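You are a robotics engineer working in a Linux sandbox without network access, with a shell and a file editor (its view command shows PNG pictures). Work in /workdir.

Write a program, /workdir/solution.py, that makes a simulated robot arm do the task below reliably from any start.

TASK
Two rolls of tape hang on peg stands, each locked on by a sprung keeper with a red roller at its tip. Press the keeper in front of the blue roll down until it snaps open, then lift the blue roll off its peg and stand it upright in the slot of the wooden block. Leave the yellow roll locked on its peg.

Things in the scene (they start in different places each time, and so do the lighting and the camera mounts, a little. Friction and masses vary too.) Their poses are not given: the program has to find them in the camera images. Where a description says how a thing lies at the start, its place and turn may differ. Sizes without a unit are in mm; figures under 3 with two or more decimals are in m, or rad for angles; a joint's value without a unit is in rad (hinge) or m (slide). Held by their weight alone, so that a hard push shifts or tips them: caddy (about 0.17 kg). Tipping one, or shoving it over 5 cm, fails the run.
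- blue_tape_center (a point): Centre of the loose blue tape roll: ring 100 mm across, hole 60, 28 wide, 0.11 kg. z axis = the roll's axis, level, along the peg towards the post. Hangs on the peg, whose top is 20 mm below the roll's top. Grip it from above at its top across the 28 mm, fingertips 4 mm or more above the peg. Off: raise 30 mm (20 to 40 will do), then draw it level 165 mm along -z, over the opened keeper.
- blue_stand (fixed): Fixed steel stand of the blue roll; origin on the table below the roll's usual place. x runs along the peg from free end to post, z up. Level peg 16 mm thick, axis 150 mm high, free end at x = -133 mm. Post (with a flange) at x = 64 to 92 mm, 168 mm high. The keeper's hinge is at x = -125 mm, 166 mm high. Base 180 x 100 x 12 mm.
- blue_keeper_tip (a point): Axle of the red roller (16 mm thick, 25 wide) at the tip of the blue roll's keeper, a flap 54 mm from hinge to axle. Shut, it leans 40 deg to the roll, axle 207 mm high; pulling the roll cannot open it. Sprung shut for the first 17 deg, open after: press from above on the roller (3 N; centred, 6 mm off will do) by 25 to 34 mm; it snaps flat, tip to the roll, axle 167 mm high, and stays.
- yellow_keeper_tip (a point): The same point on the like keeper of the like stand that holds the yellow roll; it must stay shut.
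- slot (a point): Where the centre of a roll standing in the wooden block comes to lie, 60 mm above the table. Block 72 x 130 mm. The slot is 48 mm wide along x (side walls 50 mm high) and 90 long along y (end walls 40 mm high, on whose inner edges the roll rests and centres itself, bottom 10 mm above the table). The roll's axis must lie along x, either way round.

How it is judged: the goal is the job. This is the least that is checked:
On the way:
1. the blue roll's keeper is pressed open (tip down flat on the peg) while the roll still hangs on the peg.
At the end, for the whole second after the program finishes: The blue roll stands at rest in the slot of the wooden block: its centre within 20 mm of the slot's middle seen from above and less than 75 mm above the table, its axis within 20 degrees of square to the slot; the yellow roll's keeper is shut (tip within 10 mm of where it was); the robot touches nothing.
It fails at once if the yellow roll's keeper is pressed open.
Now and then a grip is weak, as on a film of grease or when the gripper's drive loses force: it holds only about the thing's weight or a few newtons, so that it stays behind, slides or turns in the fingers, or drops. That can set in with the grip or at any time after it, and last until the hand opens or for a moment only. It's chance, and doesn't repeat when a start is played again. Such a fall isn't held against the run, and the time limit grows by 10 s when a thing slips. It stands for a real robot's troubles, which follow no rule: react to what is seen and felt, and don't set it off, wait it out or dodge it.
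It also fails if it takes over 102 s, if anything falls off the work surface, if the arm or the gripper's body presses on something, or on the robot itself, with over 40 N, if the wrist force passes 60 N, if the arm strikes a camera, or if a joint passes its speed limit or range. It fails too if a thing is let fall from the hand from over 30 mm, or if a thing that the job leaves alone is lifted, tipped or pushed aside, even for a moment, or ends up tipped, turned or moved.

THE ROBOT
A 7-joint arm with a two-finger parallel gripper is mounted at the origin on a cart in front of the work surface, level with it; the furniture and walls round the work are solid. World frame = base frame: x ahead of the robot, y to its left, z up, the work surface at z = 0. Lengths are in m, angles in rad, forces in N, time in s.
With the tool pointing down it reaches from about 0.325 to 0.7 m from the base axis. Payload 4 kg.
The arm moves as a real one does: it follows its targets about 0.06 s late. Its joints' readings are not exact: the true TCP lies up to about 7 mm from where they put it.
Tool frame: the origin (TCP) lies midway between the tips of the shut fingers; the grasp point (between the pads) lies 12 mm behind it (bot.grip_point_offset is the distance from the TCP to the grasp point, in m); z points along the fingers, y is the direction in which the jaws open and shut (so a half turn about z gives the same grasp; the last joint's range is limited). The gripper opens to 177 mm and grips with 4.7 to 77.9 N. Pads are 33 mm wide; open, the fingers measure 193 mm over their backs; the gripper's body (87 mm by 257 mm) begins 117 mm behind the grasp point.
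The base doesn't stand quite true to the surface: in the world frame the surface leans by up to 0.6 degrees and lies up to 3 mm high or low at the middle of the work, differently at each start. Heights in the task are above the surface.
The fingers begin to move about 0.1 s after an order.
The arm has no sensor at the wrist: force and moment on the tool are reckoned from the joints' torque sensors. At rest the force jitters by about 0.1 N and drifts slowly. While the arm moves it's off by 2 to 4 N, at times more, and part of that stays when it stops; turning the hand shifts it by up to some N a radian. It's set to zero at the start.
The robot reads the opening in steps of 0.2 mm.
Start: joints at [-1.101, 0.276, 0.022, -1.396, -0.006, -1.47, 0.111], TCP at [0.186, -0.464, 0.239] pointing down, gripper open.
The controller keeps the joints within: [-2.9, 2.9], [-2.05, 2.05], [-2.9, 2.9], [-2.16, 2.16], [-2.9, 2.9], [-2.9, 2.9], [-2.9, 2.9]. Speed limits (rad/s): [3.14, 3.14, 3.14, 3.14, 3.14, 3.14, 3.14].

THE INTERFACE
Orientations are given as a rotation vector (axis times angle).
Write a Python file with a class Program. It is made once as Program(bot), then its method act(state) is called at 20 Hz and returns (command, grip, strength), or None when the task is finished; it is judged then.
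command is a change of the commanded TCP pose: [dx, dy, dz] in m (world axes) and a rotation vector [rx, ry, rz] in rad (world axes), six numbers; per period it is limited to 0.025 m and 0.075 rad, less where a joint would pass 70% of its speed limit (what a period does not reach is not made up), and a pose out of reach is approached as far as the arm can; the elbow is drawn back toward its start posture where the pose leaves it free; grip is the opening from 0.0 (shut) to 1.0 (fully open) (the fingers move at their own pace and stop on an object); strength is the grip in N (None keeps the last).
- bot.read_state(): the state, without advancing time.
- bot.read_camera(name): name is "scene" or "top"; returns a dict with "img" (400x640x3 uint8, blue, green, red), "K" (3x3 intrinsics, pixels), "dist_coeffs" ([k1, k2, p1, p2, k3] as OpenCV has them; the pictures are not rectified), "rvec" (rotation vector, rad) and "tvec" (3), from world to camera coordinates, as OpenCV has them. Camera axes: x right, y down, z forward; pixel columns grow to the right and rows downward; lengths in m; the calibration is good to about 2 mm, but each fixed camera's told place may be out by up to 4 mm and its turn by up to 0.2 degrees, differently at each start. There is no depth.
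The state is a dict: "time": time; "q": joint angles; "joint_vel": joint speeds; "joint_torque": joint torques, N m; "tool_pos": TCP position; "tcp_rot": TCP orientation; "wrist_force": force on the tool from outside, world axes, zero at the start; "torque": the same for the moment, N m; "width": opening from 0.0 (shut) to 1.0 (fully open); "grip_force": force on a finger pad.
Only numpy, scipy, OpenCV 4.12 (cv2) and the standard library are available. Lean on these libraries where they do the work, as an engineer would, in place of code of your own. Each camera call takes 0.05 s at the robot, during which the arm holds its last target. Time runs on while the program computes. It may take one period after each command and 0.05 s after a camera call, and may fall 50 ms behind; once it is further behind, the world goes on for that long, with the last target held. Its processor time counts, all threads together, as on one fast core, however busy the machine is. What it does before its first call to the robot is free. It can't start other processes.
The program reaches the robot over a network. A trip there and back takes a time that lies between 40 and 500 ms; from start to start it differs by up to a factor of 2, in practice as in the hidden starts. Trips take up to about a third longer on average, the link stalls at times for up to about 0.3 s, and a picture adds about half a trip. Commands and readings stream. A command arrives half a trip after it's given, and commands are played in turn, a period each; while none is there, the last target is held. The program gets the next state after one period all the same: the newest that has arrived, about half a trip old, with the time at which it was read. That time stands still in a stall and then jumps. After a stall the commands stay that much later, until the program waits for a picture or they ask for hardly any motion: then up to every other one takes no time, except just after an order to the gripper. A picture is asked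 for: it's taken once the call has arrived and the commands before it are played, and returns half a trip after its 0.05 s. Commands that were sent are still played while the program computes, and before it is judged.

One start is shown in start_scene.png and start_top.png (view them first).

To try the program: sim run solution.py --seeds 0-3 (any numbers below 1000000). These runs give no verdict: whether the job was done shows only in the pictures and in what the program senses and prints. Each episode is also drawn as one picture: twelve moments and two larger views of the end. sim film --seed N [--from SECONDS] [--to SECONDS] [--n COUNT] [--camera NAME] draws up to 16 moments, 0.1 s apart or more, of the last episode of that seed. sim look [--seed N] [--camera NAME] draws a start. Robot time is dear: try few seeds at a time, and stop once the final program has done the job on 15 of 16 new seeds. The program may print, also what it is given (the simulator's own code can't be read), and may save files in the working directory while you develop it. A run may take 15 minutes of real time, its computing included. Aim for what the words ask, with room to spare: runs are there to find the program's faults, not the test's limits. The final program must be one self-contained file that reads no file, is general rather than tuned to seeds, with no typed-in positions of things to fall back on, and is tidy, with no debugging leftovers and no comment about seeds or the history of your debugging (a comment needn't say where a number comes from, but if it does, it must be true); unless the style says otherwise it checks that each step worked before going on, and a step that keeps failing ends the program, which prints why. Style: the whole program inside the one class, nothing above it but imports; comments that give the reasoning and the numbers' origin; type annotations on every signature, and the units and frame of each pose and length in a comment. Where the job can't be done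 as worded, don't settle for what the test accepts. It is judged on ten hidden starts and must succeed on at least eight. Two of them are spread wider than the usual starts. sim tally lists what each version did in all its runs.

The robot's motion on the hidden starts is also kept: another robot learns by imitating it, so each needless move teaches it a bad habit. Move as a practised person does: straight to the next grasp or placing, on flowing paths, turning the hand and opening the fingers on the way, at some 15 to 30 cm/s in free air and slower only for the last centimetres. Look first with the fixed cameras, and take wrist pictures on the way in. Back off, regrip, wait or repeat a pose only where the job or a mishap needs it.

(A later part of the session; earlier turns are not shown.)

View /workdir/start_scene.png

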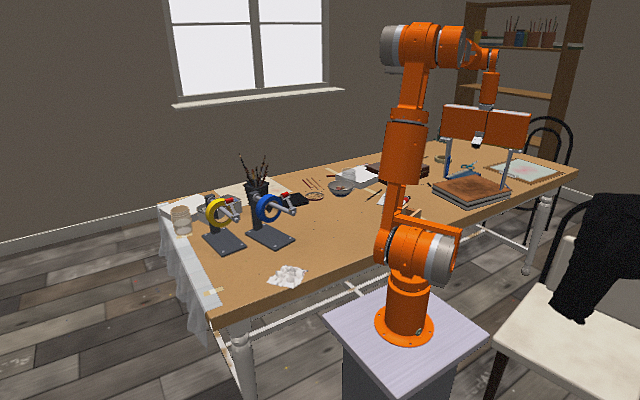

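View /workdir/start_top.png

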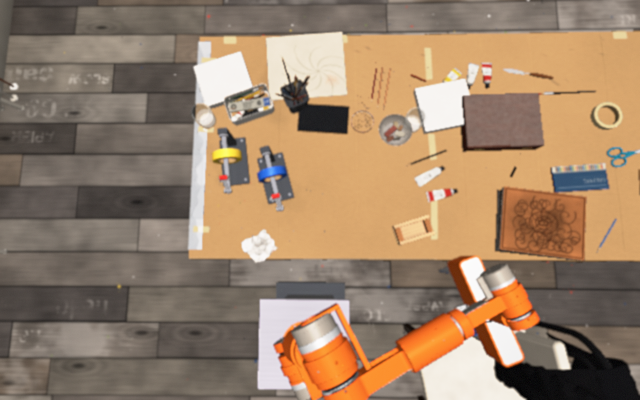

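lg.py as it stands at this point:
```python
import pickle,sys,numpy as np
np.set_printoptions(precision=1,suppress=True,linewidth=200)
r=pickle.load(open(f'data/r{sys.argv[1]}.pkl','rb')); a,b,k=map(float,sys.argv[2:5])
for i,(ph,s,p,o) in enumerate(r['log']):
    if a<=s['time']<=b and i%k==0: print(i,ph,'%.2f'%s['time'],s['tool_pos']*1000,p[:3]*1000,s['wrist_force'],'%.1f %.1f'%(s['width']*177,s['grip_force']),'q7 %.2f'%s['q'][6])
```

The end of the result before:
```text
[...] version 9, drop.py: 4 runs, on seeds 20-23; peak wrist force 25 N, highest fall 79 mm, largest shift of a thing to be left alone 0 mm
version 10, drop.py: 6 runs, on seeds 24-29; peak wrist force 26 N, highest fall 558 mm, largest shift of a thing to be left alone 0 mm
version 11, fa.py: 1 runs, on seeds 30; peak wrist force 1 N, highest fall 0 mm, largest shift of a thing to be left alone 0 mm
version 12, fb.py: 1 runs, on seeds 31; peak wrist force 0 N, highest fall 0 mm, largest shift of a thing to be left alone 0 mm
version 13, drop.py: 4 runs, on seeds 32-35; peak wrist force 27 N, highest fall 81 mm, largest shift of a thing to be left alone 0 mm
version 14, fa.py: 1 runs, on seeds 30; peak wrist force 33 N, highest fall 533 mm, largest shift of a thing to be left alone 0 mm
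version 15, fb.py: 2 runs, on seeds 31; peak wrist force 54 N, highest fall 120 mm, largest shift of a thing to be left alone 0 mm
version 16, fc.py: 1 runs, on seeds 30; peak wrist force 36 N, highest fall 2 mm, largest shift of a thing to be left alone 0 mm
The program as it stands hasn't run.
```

```bash
cd /workdir && cat -n solution.py | sed -n 222,292p
```

```bash
cd /workdir && cat -n solution.py | sed -n 694,806p; cat -n solution.py | sed -n 998,1100p
```

View /workdir/pics/film_48_31.png

```bash
cd /workdir && python3 lg.py 31 10 45 4 | cut -c1-170; cat rec.py show.py
```

```text
   222	        raise RuntimeError("the roll keeps landing on the slot's walls")
   223	
   224	    def aim_again(self, plan: Plan, seat: np.ndarray) -> Steps:
   225	        """Lift the roll off the wall that it has just met. Returns a better `seat` (a pose)."""
   226	        usual, met = self.usual_force(), self.state
   227	        yield from self.move([(self.shift(seat, self.ENTRY * self.UP), 0.12)], settle=True)
   228	        pressed = [met] + [state for state in self.recent
   229	                           if state["time"] > met["time"] and (state["wrist_force"] - usual)[2] > 10]
   230	        # While the news was on its way the hand went on down, and the roll slid up in the fingers.
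   231	        slid = met["tool_pos"][2] - min(state["tool_pos"][2] for state in pressed)      # m
   232	        across = self.slot_axis()
   233	        if plan.width > self.WIDTH:
   234	            return self.shift(seat, self.aim_error(plan) - slid * self.UP)
   235	        before = self.offset(seat)
   236	        self.sight_hand(self.look("top"))
   237	        # If the hand was where it was thought to be, go by feel: the wall's edge pushes towards the slot.
   238	        push = np.mean([state["wrist_force"] - usual for state in pressed], axis=0) @ across
   239	        step = 0.008 * np.sign(push) if abs((self.offset(seat) - before) @ across) < 0.004 else 0.0
   240	        return self.shift(seat, step * across - slid * self.UP)
   241	
   242	    def gripped(self, plan: Plan) -> Steps:
   243	        """Wait for the closing jaws to stop, and close them anew if the grip feels weak. Returns whether it holds."""
   244	        for _ in range(2):
   245	            since = np.inf      # when the jaws were first read as stopped on the roll, s
   246	            for _ in range(30):
   247	                gap = self.state["width"] * self.STROKE
   248	                if self.opening > 0 or gap < 0.004:
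   249	                    return False
   250	                since = min(since, self.state["time"]) if abs(gap - plan.width) < 0.006 else np.inf
   251	                if self.state["time"] > since + 0.04:   # a second reading, in which the force has built up
   252	                    break
   253	                yield self.pose
   254	            else:
   255	                return False
   256	            if self.state["grip_force"] > self.GRIP / 4:
   257	                return True
   258	            print("The grip is weak; gripping again.")
   259	            yield from self.let_go(plan)
   260	            self.opening = 0.0
   261	            for _ in range(30):     # until the readings have caught up with the opening
   262	                if self.state["width"] * self.STROKE > plan.width + 0.006:
   263	                    break
   264	                yield self.pose
   265	        return False
   266	
   267	    def abandon(self, plan: Plan, trouble: str) -> Steps:
   268	        """End a carry that has gone wrong, with the hand empty. Returns what became of the roll."""
   269	        if trouble == "blocked":
   270	            # Letting go here could drop the roll far, so take it back the way it came.
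   271	            back = [(pose, 0.12) for pose in self.trail[::-1]] + [(plan.grasp, 0.05)]
   272	            yield from self.move(back)
   273	            yield from self.let_go(plan)
   274	            return "snagged and was put back"
   275	        return "slipped out of the fingers"
   276	
   277	    def let_go(self, plan: Plan) -> Steps:
   278	        """Open the jaws, and give the fingers the 0.2 s they need to come free."""
   279	        self.opening = plan.jaws
   280	        yield from self.hold(4)
   281	
   282	    def find_roll(self, plan: Plan, trouble: str) -> Steps:
   283	        """Take the hand out of the cameras' way and find the roll. Returns (lie, whether it hangs)."""
   284	        # Draw the fingers straight back first, out of whatever they are in.
   285	        legs = [(self.shift(self.pose, -0.05 * self.rotation(self.pose).apply(self.UP)), 0.15)]
   286	        # Swung 0.35 rad past the slot, the arm leaves it and the stands in the top camera's view. A
   287	        # dropped roll runs on that way, so go further then, at most back to where the arm started.
   288	        # Swung to the other side the arm uncovers the rest. A roll that is still on the peg shows in
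   289	        # the scene camera without any swing.
   290	        slot, home = (np.arctan2(place[1], place[0]) for place in (self.block, self.HOME))
   291	        past = max(slot - 0.6, min(home, slot - 0.35))
   292	        views = [past if trouble else slot - 0.35, slot + 0.9, past]    # bearings of the hand, rad about the base
```

```text
   694	
   695	        fixed = self.join(self.stand_model(yellow), self.block_model(self.block))[0]
   696	        unlocked = np.r_[fixed, self.stand_model(self.stand, self.OPEN, with_roll=False)[0]]
   697	        # For routes, grown by 20 mm all round: things as they stand now, and once the keeper is open.
   698	        disc = cv2.getStructuringElement(cv2.MORPH_ELLIPSE, (11, 11))
   699	        self.heights = cv2.dilate(self.height_map(np.r_[fixed, self.stand_model(self.stand)[0]]), disc)
   700	        self.heights_unlocked = cv2.dilate(self.height_map(unlocked), disc)
   701	        # For a dropped roll: the low things that it can come to rest on.
   702	        self.ground = cv2.erode(self.height_map(unlocked[unlocked[..., 2].max(axis=1) < 0.06]), np.ones((3, 3)))
   703	        # For grasps: points some 5 mm apart on all known surfaces, m, table frame.
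   704	        self.solid = self.surface_points(unlocked)
   705	        # Whatever else differs from the bare table, short of the arm at its start.
   706	        strange = np.abs(self.table_map(top, 0.0)).max(axis=2) > 0.3
   707	        self.clutter = (strange & (self.heights == 0)).astype(np.float32)
   708	        lie = np.r_[self.on_stand(self.stand[3], self.HANG_Z), self.stand[2], 0]
   709	        self.first_view = scene, lie
   710	        return lie
   711	
   712	    def on_stand(self, along: float, height: float) -> np.ndarray:
   713	        """The point (along, 0, height) of the blue stand's frame, in the table frame; m."""
   714	        x, y, yaw = self.stand[:3]
   715	        return np.array([x + along * np.cos(yaw), y + along * np.sin(yaw), height])
   716	
   717	    def slot_axis(self) -> np.ndarray:
   718	        """The slot's x, along which the roll's axis must lie; unit vector, table frame."""
   719	        return np.array([np.cos(self.block[2]), np.sin(self.block[2]), 0])
   720	
   721	    def stand_place(self, point: np.ndarray) -> np.ndarray:
   722	        """A point of the table frame, in the blue stand's frame; m."""
   723	        return Rotation.from_rotvec(-self.stand[2] * self.UP).apply(point - self.on_stand(0, 0))
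   724	
   725	    def find_stand(self, top: dict, colour: str) -> np.ndarray:
   726	        """A first guess at a stand, from a patch of its roll's colour with a red patch 90 mm away."""
   727	        # Seen from above, the roll's colour centres about 0.145 m high and covers about 30 cm^2; the roller 3 cm^2.
   728	        pairs = [(abs(np.linalg.norm((roll - tip)[:2]) + self.SHUT[0]) / 0.02
   729	                  + 2 * abs(np.log(roll_area / 30e-4)) + abs(np.log(tip_area / 3e-4)), *roll[:2], *tip[:2])
   730	                 for (roll, roll_area), (tip, tip_area) in product(self.patches(top, colour, 0.145), self.patches(top, "red", 0.21))]
   731	        if not pairs or min(pairs)[0] > 4:
   732	            raise RuntimeError(f"the top picture shows no {colour} roll behind a red roller")
   733	        roll, tip = np.reshape(min(pairs)[1:], (2, 2))
   734	        gap = np.linalg.norm(roll - tip)
   735	        peg = (roll - tip) / gap
   736	        return np.r_[tip - self.SHUT[0] * peg, np.arctan2(peg[1], peg[0]), gap + self.SHUT[0]]
   737	
   738	    def find_block(self, top: dict) -> np.ndarray:
   739	        """A first guess at the block. It is nearly the table's colour, but its two end walls are redder."""
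   740	        blue, green, red = cv2.split(self.table_map(top, 0.04))     # at the end walls' height
   741	        cue = red - 0.7 * green - 0.3 * blue
   742	        unlike_wood = (red - green) ** 2 + (0.3 * (green - blue)) ** 2 + (0.25 * green) ** 2
   743	        u, v = np.meshgrid(*[np.arange(-20, 21) * self.CELL] * 2)
   744	        yaws, scores = np.radians(np.arange(-90, 90, 15)), []
   745	        for yaw in yaws:
   746	            x, y = u * np.cos(yaw) + v * np.sin(yaw), v * np.cos(yaw) - u * np.sin(yaw)     # m, the slot's frame
   747	            body = ((np.abs(x) < 0.036) & (np.abs(y) < 0.066)).astype(np.float32)
   748	            wall = cv2.GaussianBlur(((np.abs(x) < 0.024) & (y > 0.045)) * body, (0, 0), 0.8) * body
   749	            half = body * (y > 0)
   750	            pattern = wall - half * wall.sum() / half.sum()
   751	            # Normalised correlation, of which both ends must have their share; 0.1 keeps the bare
   752	            # table's noise from scoring, and colours far from wood count against a place.
   753	            match = np.minimum(cv2.filter2D(cue, -1, pattern), cv2.filter2D(cue, -1, cv2.flip(pattern, -1)))
   754	            spread = cv2.filter2D(cue ** 2, -1, body) - cv2.filter2D(cue, -1, body) ** 2 / body.sum()
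   755	            doubt = 1 + (cv2.filter2D(unlike_wood, -1, body) / body.sum() / 0.03) ** 2
   756	            scores.append(match / np.sqrt((pattern ** 2).sum() / 2 * (spread.clip(0) + 0.1)) / doubt)
   757	        places = self.CORNER + self.CELL * np.dstack(np.meshgrid(*map(np.arange, self.GRID)))    # m, table frame
   758	        scores = np.array(scores) * (np.abs(np.linalg.norm(places, axis=2) - 0.52) < 0.25)      # in reach
   759	        k, row, column = np.unravel_index(np.argmax(scores), scores.shape)
   760	        if scores.max() < 0.5:
   761	            raise RuntimeError("the top picture shows no wooden block")
   762	        return np.r_[places[row, column], yaws[k]]
   763	
   764	    def find_roller(self, scene: dict, near: np.ndarray) -> np.ndarray | None:
   765	        """Centre in px of the red patch nearest to `near` (px), or None if there is none within 11 px."""
   766	        _, _, stats, centres = cv2.connectedComponentsWithStats(self.colour_mask(scene, "red").astype(np.uint8))
   767	        gaps = np.linalg.norm(centres - near, axis=1) + 100 * (stats[:, cv2.CC_STAT_AREA] < 8)
   768	        gaps[0] = np.inf        # the background
   769	        return centres[np.argmin(gaps)] if gaps.min() < 11 else None
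   770	
   771	    def keeper_open(self, scene: dict) -> bool:
   772	        """Whether the roller is not, as at the start, up in its shut place (some 6 px from the open one)."""
   773	        shut, flat = self.project(scene, np.array([self.on_stand(*self.SHUT), self.on_stand(*self.OPEN)])) + self.roller_shift
   774	        roller = self.find_roller(scene, flat)
   775	        return roller is None or bool(np.linalg.norm(roller - flat) < np.linalg.norm(roller - shut))
   776	
   777	    # ------------------------------------------------------------------------------ finding the roll again
   778	
   779	    @staticmethod
   780	    def attitude(lie: np.ndarray) -> Rotation:
   781	        """Rotation of a roll with this lie: x its axis, y level, z upward within its ring."""
   782	        return Rotation.from_euler("ZY", [lie[3], -lie[4]])
   783	
   784	    def roll_in_slot(self, top: dict) -> np.ndarray | None:
   785	        """The roll's lie if the top picture shows it standing in the slot."""
   786	        lie, _, seen = self.fit_roll([top], np.r_[self.block[:2], self.SEAT_Z, self.block[2], 0], stiffness=10)
   787	        return lie if seen[0] > 0.45 and self.in_slot(lie) else None
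   788	
   789	    def aim_error(self, plan: Plan) -> np.ndarray:
   790	        """The level shift (m, table frame) that centres the held roll over the slot, from a top picture."""
   791	        top = self.look("top")
   792	        centre = self.pose[:3] + self.rotation(self.pose).apply(plan.centre)
   793	        lie, _, seen = self.fit_roll([top], np.r_[centre, self.block[2], 0], stiffness=10)
   794	        return np.r_[self.block[:2] - lie[:2], 0] if seen[0] > 0.5 else np.zeros(3)
   795	
   796	    def locate(self, top: dict, scene: dict) -> tuple[np.ndarray, bool, list[float]]:
   797	        """The lie that best explains both pictures, whether it hangs, and its overlap with each."""
   798	        # The cameras disagree by a few px. The first scene picture, of a roll whose lie is known, tells by how much.
   799	        first, known = self.first_view
   800	        apparent = self.fit_roll([first], known)[0]
   801	        shots = [top, dict(scene, shift=(self.project(first, apparent[:3]) - self.project(first, known[:3]))[0])]
   802	        # Hanging anywhere along the peg, or riding on the open keeper.
   803	        guesses = [np.r_[self.on_stand(along, self.hang_height(along)), self.stand[2], 0] for along in np.arange(-0.13, 0.05, 0.015)]
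   804	        # Or at the largest blue patch in reach: flat, upright or leaning.
   805	        patches = [(area, *place) for place, area in self.patches(top, "blue", 0.05, gaps=7) if np.linalg.norm(place[:2]) < 0.85]
   806	        if patches:
   998	            for _ in range(2):
   999	                weighted = shares.T * weight
  1000	                inverse = np.linalg.inv(weighted @ shares + 0.1 * np.eye(count - 1))
  1001	                colours = inverse @ (weighted @ wanted + 0.1 * average)
  1002	                residual = wanted - shares @ colours
  1003	                weight = 1 / (1 + (residual ** 2).mean(axis=1) / 20 ** 2)
  1004	            palette = np.zeros((1, 256, 4), np.uint8)
  1005	            palette[0, 0, 3], palette[0, 1:count, :3] = 255, np.clip(colours, 0, 255)
  1006	            # The slopes, less what a change of the colours would take up anyway.
  1007	            slopes = [(draw(x + d) - draw(x - d)) / 2 for d in np.diag(steps)]
  1008	            slopes = np.column_stack([(slope - shares @ (inverse @ (weighted @ slope))).ravel() for slope in slopes])
  1009	            root = np.sqrt(np.repeat(weight, 3))
  1010	            change = np.linalg.lstsq(slopes * root[:, None], residual.ravel() * root, rcond=1e-3)[0]
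  1011	            x += np.clip(1.2 * change, -3, 3) * steps   # the filled-in background makes plain steps fall short
  1012	        return x
  1013	
  1014	    # ------------------------------------------------------------------------------ shapes, all in m
  1015	
  1016	    @staticmethod
  1017	    def box(x0: float, x1: float, y0: float, y1: float, z0: float, z1: float) -> Model:
  1018	        """A box without its underside; each face is a colour group."""
  1019	        corners = np.array([[x, y, z] for z in (z0, z1) for x, y in ((x0, y0), (x1, y0), (x1, y1), (x0, y1))])
  1020	        return corners[[[4, 5, 6, 7], [0, 1, 5, 4], [1, 2, 6, 5], [2, 3, 7, 6], [3, 0, 4, 7]]], np.arange(5)
  1021	
  1022	    @staticmethod
  1023	    def tube(outer: float, inner: float, length: float, sides: int) -> Model:
  1024	        """A tube centred on the x axis, the outside's quads first. Groups: outside 0-7, ends 8-9, inside 10-13."""
  1025	        angles = np.linspace(0, 2 * np.pi, sides + 1)
  1026	        rims = [np.c_[np.full(sides + 1, end * length / 2), r * np.cos(angles), r * np.sin(angles)]
  1027	                for r, end in ((outer, -1), (outer, 1), (inner, 1), (inner, -1), (outer, -1))]
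  1028	        quads = [np.stack([a[:-1], a[1:], b[1:], b[:-1]], axis=1) for a, b in zip(rims, rims[1:])]
  1029	        sector = np.arange(sides) * 8 // sides
  1030	        return np.concatenate(quads), np.r_[sector, np.full(sides, 8), 10 + sector // 2, np.full(sides, 9)]
  1031	
  1032	    @staticmethod
  1033	    def put(model: Model, place: Sequence[float], turn: Sequence[float] = (0, 0, 0)) -> Model:
  1034	        """A shape turned by the rotation vector `turn`, then moved to `place`."""
  1035	        return model[0] @ cv2.Rodrigues(np.array(turn, float))[0].T + place, model[1]
  1036	
  1037	    @staticmethod
  1038	    def join(*parts: Model) -> Model:
  1039	        """Several shapes as one, their colour groups kept apart."""
  1040	        firsts = np.cumsum([0] + [groups.max() + 1 for _, groups in parts])
  1041	        return (np.concatenate([quads for quads, _ in parts]),
  1042	                np.concatenate([groups + first for (_, groups), first in zip(parts, firsts)]))
  1043	
  1044	    @staticmethod
  1045	    def surface_points(quads: np.ndarray) -> np.ndarray:
  1046	        """Points at most 6 mm apart on all `quads`, in the quads' frame."""
  1047	        points = []
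  1048	        for a, b, c, d in quads:
  1049	            along, across = (int(np.linalg.norm(edge) / 0.006) + 2 for edge in (b - a, d - a))
  1050	            points.append(np.linspace(np.linspace(a, b, along), np.linspace(d, c, along), across).reshape(-1, 3))
  1051	        points = np.concatenate(points)
  1052	        return points[np.unique(np.rint(points / 0.004) @ [1e6, 1e3, 1], return_index=True)[1]]
  1053	
  1054	    def stand_model(self, stand: np.ndarray, axle: tuple[float, float] = SHUT, with_roll: bool = True) -> Model:
  1055	        """A stand (as self.stand) in the table frame, with its keeper's axle at `axle` (x, z in the stand frame)."""
  1056	        # Sizes from the description; the base's place and the widths of post, hinge and flap from pictures.
  1057	        hinge = np.array([-0.125, 0, 0.166])
  1058	        roller = self.put(self.tube(self.ROLLER, 0, 0.025, 8), (0.054, 0, 0), (0, 0, np.pi / 2))
  1059	        keeper = self.join(self.box(0, 0.046, -0.008, 0.008, -0.003, 0.003), roller)
  1060	        parts = [self.box(-0.08, 0.10, -0.05, 0.05, 0, 0.012), self.box(0.068, 0.092, -0.014, 0.014, 0.012, 0.168),
  1061	                 self.put(self.tube(0.008, 0, 0.201, 8), (-0.0325, 0, 0.15)), self.box(-0.133, -0.117, -0.012, 0.012, 0.14, 0.17),
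  1062	                 self.put(keeper, hinge, (0, -np.arctan2(axle[1] - hinge[2], axle[0] - hinge[0]), 0))]
  1063	        if with_roll:
  1064	            parts.append(self.put(self.ring, (stand[3], 0, self.HANG_Z)))
  1065	        return self.put(self.join(*parts), (stand[0], stand[1], 0), (0, 0, stand[2]))
  1066	
  1067	    def block_model(self, block: np.ndarray) -> Model:
  1068	        """The block (as self.block) in the table frame: floor, end walls and side walls."""
  1069	        parts = self.join(self.box(-0.024, 0.024, -0.045, 0.045, 0, 0.008),
  1070	                          self.box(-0.024, 0.024, 0.045, 0.065, 0, 0.04), self.box(-0.024, 0.024, -0.065, -0.045, 0, 0.04),
  1071	                          self.box(0.024, 0.036, -0.065, 0.065, 0, 0.05), self.box(-0.036, -0.024, -0.065, 0.065, 0, 0.05))
  1072	        return self.put(parts, (block[0], block[1], 0), (0, 0, block[2]))
```

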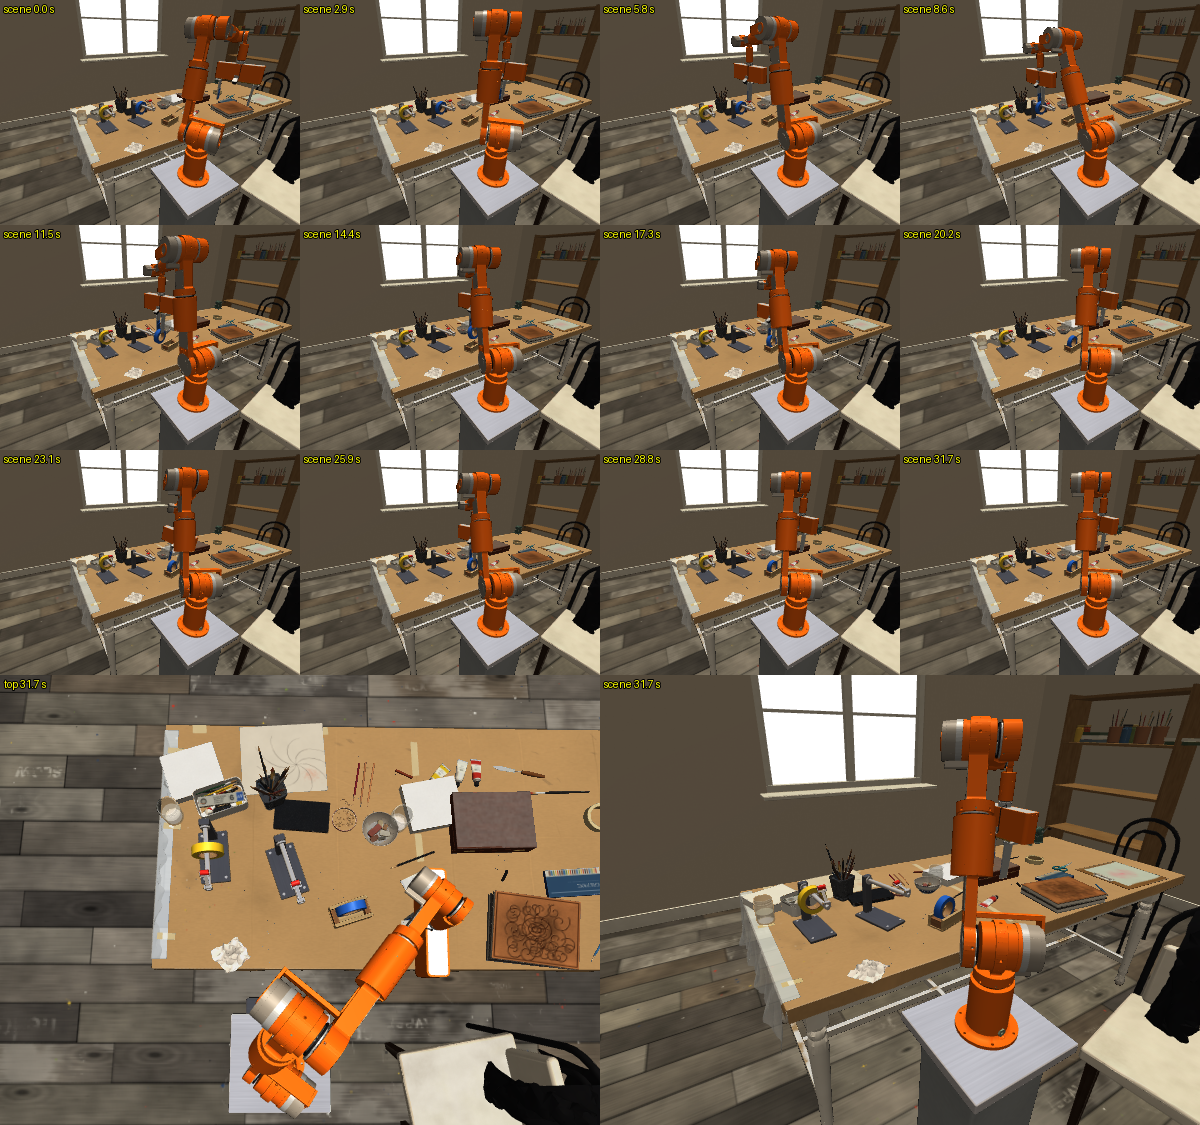

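```text
148 deliver/move/hold 10.16 [496.5 -57.8 188.1] [449.7 -84.  188.5] [ 0.3  0.2 -1.5] 27.9 18.0 q7 1.26
152 deliver/move/hold 10.37 [463.5 -71.1 189.8] [449.7 -84.  188.5] [-0.6  1.1 -2.6] 27.9 18.0 q7 1.21
156 deliver/move/hold 10.56 [448.6 -87.8 190.4] [449.7 -84.  188.5] [-1.3 -3.2 -3. ] 27.9 18.0 q7 1.19
160 deliver/move/move 10.78 [451.8 -82.4 189.7] [449.8 -83.8 188.5] [-0.3  1.3 -2.1] 27.9 18.0 q7 1.19
164 deliver/move/move 10.97 [451.9 -83.2 189.8] [448.4 -85.9 188.9] [-0.4  0.7 -1.8] 27.9 18.0 q7 1.19
168 deliver/move/move 11.18 [451.1 -83.1 189.1] [ 447.4 -121.9  186.6] [-1.1  0.4 -1.3] 27.9 18.0 q7 1.19
172 deliver/move/move 11.34 [450.6 -83.1 188.7] [ 464.8 -166.   179.4] [ 0.6 -0.1 -1.8] 27.9 18.0 q7 1.19
176 deliver/move/move 11.53 [450.6 -81.8 188.6] [ 484.2 -196.7  173.9] [ 0.  -0.3 -2.3] 27.9 18.0 q7 1.19
180 deliver/move/move 11.76 [ 444.  -110.   186.4] [ 494.2 -216.1  169.4] [-0.9  1.4 -2.7] 27.9 18.0 q7 1.11
184 deliver/move/move 11.97 [ 458.8 -160.5  179. ] [ 496.5 -222.1  156.7] [-0.9 -2.4 -2.9] 27.9 18.0 q7 1.02
188 deliver/move/move 12.17 [ 480.1 -194.4  173. ] [ 496.6 -222.3  141.9] [-0.7  0.4 -3.5] 27.9 18.0 q7 0.97
192 deliver/move/move 12.32 [ 490.8 -211.3  170. ] [ 496.6 -222.3  131.6] [-0.1 -0.1 -1.5] 27.9 18.0 q7 0.94
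196 deliver/move/move 12.57 [ 498.9 -222.1  159.7] [ 496.6 -222.3  121.6] [ 1.4  0.  -1.7] 27.9 18.0 q7 0.92
200 deliver/move/move 12.78 [ 498.5 -221.7  143.5] [ 496.6 -222.3  111.6] [-1.4 -0.4 -1. ] 27.9 18.0 q7 0.92
204 deliver/move/move 12.95 [ 498.8 -220.8  134.1] [ 496.6 -222.3  103.4] [-1.3 -0.2 -0.1] 27.9 18.0 q7 0.92
208 deliver/aim_again/move 13.17 [ 504.8 -222.4  130.6] [ 496.6 -222.3  107.7] [ 0.1  3.6 29.7] 28.3 18.0 q7 0.93
212 deliver/aim_again/move 13.37 [ 511.9 -222.8  124.9] [ 496.6 -222.3  127.4] [ 6.5  1.5 28.3] 31.0 18.8 q7 0.93
216 deliver/aim_again/move 13.46 [ 499.3 -222.2  111.6] [ 496.6 -222.3  151.3] [ 0.  -0.7 -4.8] 31.9 17.5 q7 0.93
220 deliver/aim_again/move 13.77 [ 497.1 -220.5  103.5] [ 496.6 -222.3  167.5] [-1.6  1.2 -1.7] 31.6 17.7 q7 0.93
224 deliver/aim_again/move 13.97 [ 497.1 -221.3  123.1] [ 496.6 -222.3  169.5] [-0.8  0.  -3. ] 31.6 17.7 q7 0.93
228 deliver/aim_again/move 14.16 [ 497.8 -221.9  147. ] [ 496.6 -222.3  169.5] [ 0.1  0.2 -1.4] 31.6 17.7 q7 0.93
232 deliver/move 14.38 [ 498.2 -222.2  167.2] [ 496.6 -222.6  169.4] [-1.5  1.4 -1.9] 31.6 17.7 q7 0.93
236 deliver/move 15.30 [ 498.2 -222.2  169.9] [ 499.6 -221.5  163.8] [-0.5  0.1 -4.2] 31.6 17.7 q7 0.93
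240 deliver/move 15.48 [ 498.2 -222.1  169.9] [ 503.8 -219.9  146.8] [-0.7  0.  -4.3] 31.6 17.7 q7 0.93
244 deliver/move 15.68 [ 500.3 -222.1  169.2] [ 504.2 -219.8  130.8] [-1.6 -0.4 -1.7] 31.6 17.7 q7 0.94
248 deliver/move 15.89 [ 504.9 -220.7  154.3] [ 504.2 -219.8  120.1] [-1.5 -2.  -1.6] 31.6 17.7 q7 0.94
252 deliver/move 16.10 [ 505.8 -219.   134.4] [ 504.2 -219.8  110.1] [-0.6 -1.3 -3.7] 31.6 17.7 q7 0.95
256 deliver/move 16.29 [ 506.1 -218.5  123.1] [ 504.2 -219.8  100.1] [-1.  -0.2 -1.8] 31.6 17.7 q7 0.95
260 deliver/move 16.49 [ 505.9 -218.8  113.6] [ 504.2 -219.8   91.3] [ 0.5 -1.2 -1.7] 31.6 17.7 q7 0.95
264 deliver/move 16.69 [ 505.7 -219.1  103.6] [ 504.2 -219.8   88.4] [-2.2 -1.9 -0.9] 31.6 17.7 q7 0.95
268 deliver/move 16.87 [ 505.6 -219.2   95. ] [ 504.2 -219.8   88.4] [-3.2 -0.1 -1.4] 31.6 17.7 q7 0.95
272 deliver/let_go/hold 17.10 [ 505.7 -219.6   89.6] [ 504.2 -219.8   88.4] [-2.8  0.4  2.2] 31.6 17.9 q7 0.95
276 find_roll/move 17.30 [ 505.7 -219.6   89.4] [ 504.2 -219.8   90.9] [-3.7  0.1  3.8] 31.6 17.9 q7 0.95
280 find_roll/move 17.46 [ 506.  -219.6   88.9] [ 504.1 -219.9  111. ] [-2.2 -0.5 -1.6] 34.9 0.0 q7 0.95
284 find_roll/move 17.68 [ 505.1 -219.3   88. ] [ 497.4 -230.1  138. ] [-2.1 -3.  -2. ] 51.8 0.1 q7 0.95
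288 find_roll/move 17.88 [ 503.5 -218.    98.5] [ 472.4 -267.9  157.3] [-1.6 -0.5 -2.5] 52.0 0.1 q7 0.95
292 find_roll/move 18.08 [ 503.1 -222.2  127.8] [ 444.6 -310.1  173.8] [1.  0.7 1.3] 52.0 0.0 q7 0.95
296 find_roll/move 18.28 [ 484.1 -252.3  150.6] [ 422.4 -343.7  187. ] [-2.9  1.2 -1.4] 52.0 0.0 q7 0.94
300 find_roll/move 18.50 [ 452.5 -300.7  169.2] [ 407.6 -366.2  195.8] [-0.2  0.4 -0.7] 52.0 0.0 q7 0.93
304 find_roll/move 18.70 [ 427.1 -339.2  184.4] [ 401.1 -376.   199.6] [-0.9  0.8 -0.4] 52.0 0.0 q7 0.92
308 grasp/move 18.88 [ 413.1 -361.3  195. ] [ 400.6 -376.7  199.9] [-1.   0.4  0.4] 52.0 0.0 q7 0.92
312 grasp/move 21.23 [ 402.7 -377.7  200.2] [ 408.5 -361.2  194.1] [ 0.6 -1.3 -0.8] 52.0 0.0 q7 0.92
316 grasp/move 21.40 [ 402.7 -377.7  200.2] [ 430.5 -318.4  178.1] [ 0.6 -1.4 -0.6] 52.0 0.0 q7 0.92
320 grasp/move 21.63 [ 403.9 -373.3  195.7] [ 451.4 -277.6  162.9] [-0.4 -2.2 -0.3] 63.5 0.0 q7 0.92
324 grasp/move 21.83 [ 423.6 -335.1  182.3] [ 466.5 -248.1  151.8] [ 1.4 -1.  -0.1] 64.1 0.0 q7 0.88
328 grasp/move 22.01 [ 442.6 -294.5  168.1] [ 475.5 -230.9  143.9] [-2.5 -1.1 -0.3] 64.1 0.0 q7 0.83
332 grasp/move 22.23 [ 461.7 -257.3  154.3] [ 479.3 -226.   131.4] [-0.4 -2.2 -1.6] 64.1 0.0 q7 0.77
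336 grasp/move 22.43 [ 473.9 -235.2  146.4] [ 481.8 -225.   115.7] [-1.8  0.2  0.6] 64.1 0.0 q7 0.74
340 grasp/move 22.63 [ 480.3 -226.6  137.9] [ 483.8 -224.2  103.1] [-0.7  0.3  0.3] 64.1 0.0 q7 0.73
344 grasp/move 22.82 [ 483.3 -223.9  122.1] [ 484.2 -224.   100.5] [-0.7  0.5  0.5] 64.1 0.0 q7 0.72
348 grasp/hold 23.02 [ 484.9 -223.5  107.1] [ 484.2 -224.   100.5] [-2.6 -0.3 -1.8] 64.1 0.0 q7 0.72
352 deliver/gripped 23.23 [ 485.7 -223.4  100.8] [ 484.2 -224.   100.5] [ 0.1 -0.6 -0.2] 64.1 0.0 q7 0.72
356 deliver/gripped 23.43 [ 485.5 -223.5  100.6] [ 484.2 -224.   100.5] [ 0.8 -1.2 -1.6] 54.5 0.0 q7 0.72
360 deliver/move 23.62 [ 485.4 -223.3  100.4] [ 484.2 -224.   100.6] [-0.3 -0.6  0.7] 28.3 17.9 q7 0.72
364 deliver/move 23.82 [ 485.3 -223.2  100.3] [ 484.2 -224.   108.5] [-0.4  0.2  2.3] 28.3 17.9 q7 0.72
368 deliver/move 24.00 [ 485.2 -223.3  100.3] [ 484.2 -224.   130.5] [-0.2  1.4  3.1] 28.3 17.9 q7 0.72
372 deliver/move 24.18 [ 485.  -223.3  101. ] [ 484.3 -224.   154.2] [-1.7  0.7 -0.3] 28.3 17.9 q7 0.72
376 deliver/move 24.42 [ 485.4 -222.7  119.6] [ 487.4 -223.6  168.7] [ 0.1  0.4 -2.1] 28.3 17.9 q7 0.72
380 deliver/move 24.60 [ 485.8 -223.2  143.2] [ 494.1 -222.7  167.7] [-1.1 -0.1 -0.6] 28.3 17.9 q7 0.73
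384 deliver/move 24.80 [ 485.7 -225.3  165. ] [ 496.5 -222.3  154.2] [-0.7 -2.  -3.6] 28.3 17.9 q7 0.76
388 deliver/move 25.02 [ 491.8 -226.8  172.7] [ 496.6 -222.3  140.2] [-2.6 -0.3 -1.1] 28.3 17.9 q7 0.88
392 deliver/move 25.22 [ 499.2 -222.8  163. ] [ 496.6 -222.3  130.1] [ 0.6  0.7 -1.3] 28.3 17.8 q7 0.94
396 deliver/move 25.42 [ 499.7 -221.6  146.8] [ 496.6 -222.3  120.1] [-1.4  0.  -2.9] 28.3 17.8 q7 0.95
400 deliver/move 25.62 [ 498.6 -222.   134.7] [ 496.6 -222.3  110.1] [-1.6  0.1 -1.8] 28.3 17.8 q7 0.95
404 deliver/move 25.82 [ 498.2 -222.2  123.8] [ 496.6 -222.3  102.8] [ 1.7 -0.6 -1.9] 28.3 17.8 q7 0.95
408 deliver/move 26.02 [ 498.  -222.4  113.7] [ 496.6 -222.3  101.5] [-0.6 -0.4 -0.6] 28.3 17.8 q7 0.94
412 deliver/move 26.18 [ 497.7 -222.   106.1] [ 496.6 -222.3  101.5] [ 0.3 -0.9 -1.6] 28.3 17.9 q7 0.94
416 deliver/let_go/hold 26.43 [ 497.3 -221.6  101.7] [ 496.6 -222.3  101.5] [-2.  -0.1 -0.2] 28.3 17.9 q7 0.94
420 find_roll/move 26.62 [ 497.6 -221.7  101.7] [ 496.6 -222.3  106.9] [-2.3  0.7 -0.2] 28.3 17.9 q7 0.94
424 find_roll/move 26.83 [ 498.7 -222.3  101.8] [ 496.2 -222.9  131.3] [-2.7 -1.2  1.2] 43.7 0.0 q7 0.94
428 find_roll/move 27.03 [ 497.  -221.6  102.3] [ 484.7 -240.2  155.4] [-0.5  1.7 -1.9] 63.5 0.0 q7 0.94
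432 find_roll/move 27.23 [ 497.2 -222.   124.2] [ 456.8 -281.9  170.7] [ 1.3 -1.9 -2.1] 64.1 0.0 q7 0.94
436 find_roll/move 27.39 [ 494.  -227.6  145.9] [ 430.4 -321.5  183.5] [-1.9 -0.  -1.9] 64.1 0.0 q7 0.94
440 find_roll/move 27.62 [ 464.9 -272.2  167.1] [ 411.  -350.6  192.8] [-0.6  0.3  0.2] 64.1 0.0 q7 0.93
444 find_roll/move 27.83 [ 435.3 -317.   181.1] [ 399.4 -368.   198.4] [-0.5 -1.3 -0.9] 64.1 0.0 q7 0.92
448 find_roll/move 28.03 [ 414.5 -348.8  193.5] [ 396.3 -372.8  200. ] [-1.4  0.6 -1.5] 64.1 0.0 q7 0.91
from off1 import *
from vis import sheet
import sys
D=[]
for s in sys.argv[1:]:
    r=pickle.load(open(f'data/r{s}.pkl','rb')); p=solution.Program(None)
    tops=[sh for c,sh,st,i in r['shots'][4:] if c=='top']; sc=[sh for c,sh,st,i in r['shots'][4:] if c=='scene']
    P=max([(a,*x) for x,a in p.patches(tops[0],'blue',.05,7) if np.linalg.norm(x[:2])<.85])[1:]
    for sh,Q in ((tops[0],P),(sc[0] if sc else tops[0],P),(tops[-1],np.r_[r['block'][:2],.05])):
        uv=proj(sh,Q)[0]; D.append(crop(sh['img'],uv,36,4)); D.append(crop(cv2.cvtColor(p.colour_mask(sh,'blue').astype(np.uint8)*255,8),uv,36,4,0))
sheet(D,'pics/z.png',1,6)
from off1 import *
from vis import sheet
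import sys
D=[]
for s in sys.argv[1:]:
    r=pickle.load(open(f'data/r{s}.pkl','rb')); p=solution.Program(None); p.stand=r['stand']
    for c,sh,st,i in r['shots']:
        if c=='scene':
            uv=proj(sh,[p.on_stand(-.071,.167),p.on_stand(-.09,.207)]); im=crop(sh['img'],uv[0],30,7)
            for q in uv: cv2.circle(im,tuple(((q-uv[0].astype(int)+30.5)*7).astype(int)),3,(0,255,0),-1)
            D.append(im); break
    sh=r['shots'][-1][1]; D.append(crop(sh['img'],proj(sh,np.r_[r['block'][:2],.05])[0],52,4))
sheet(D,'pics/z.png',1,4)
```

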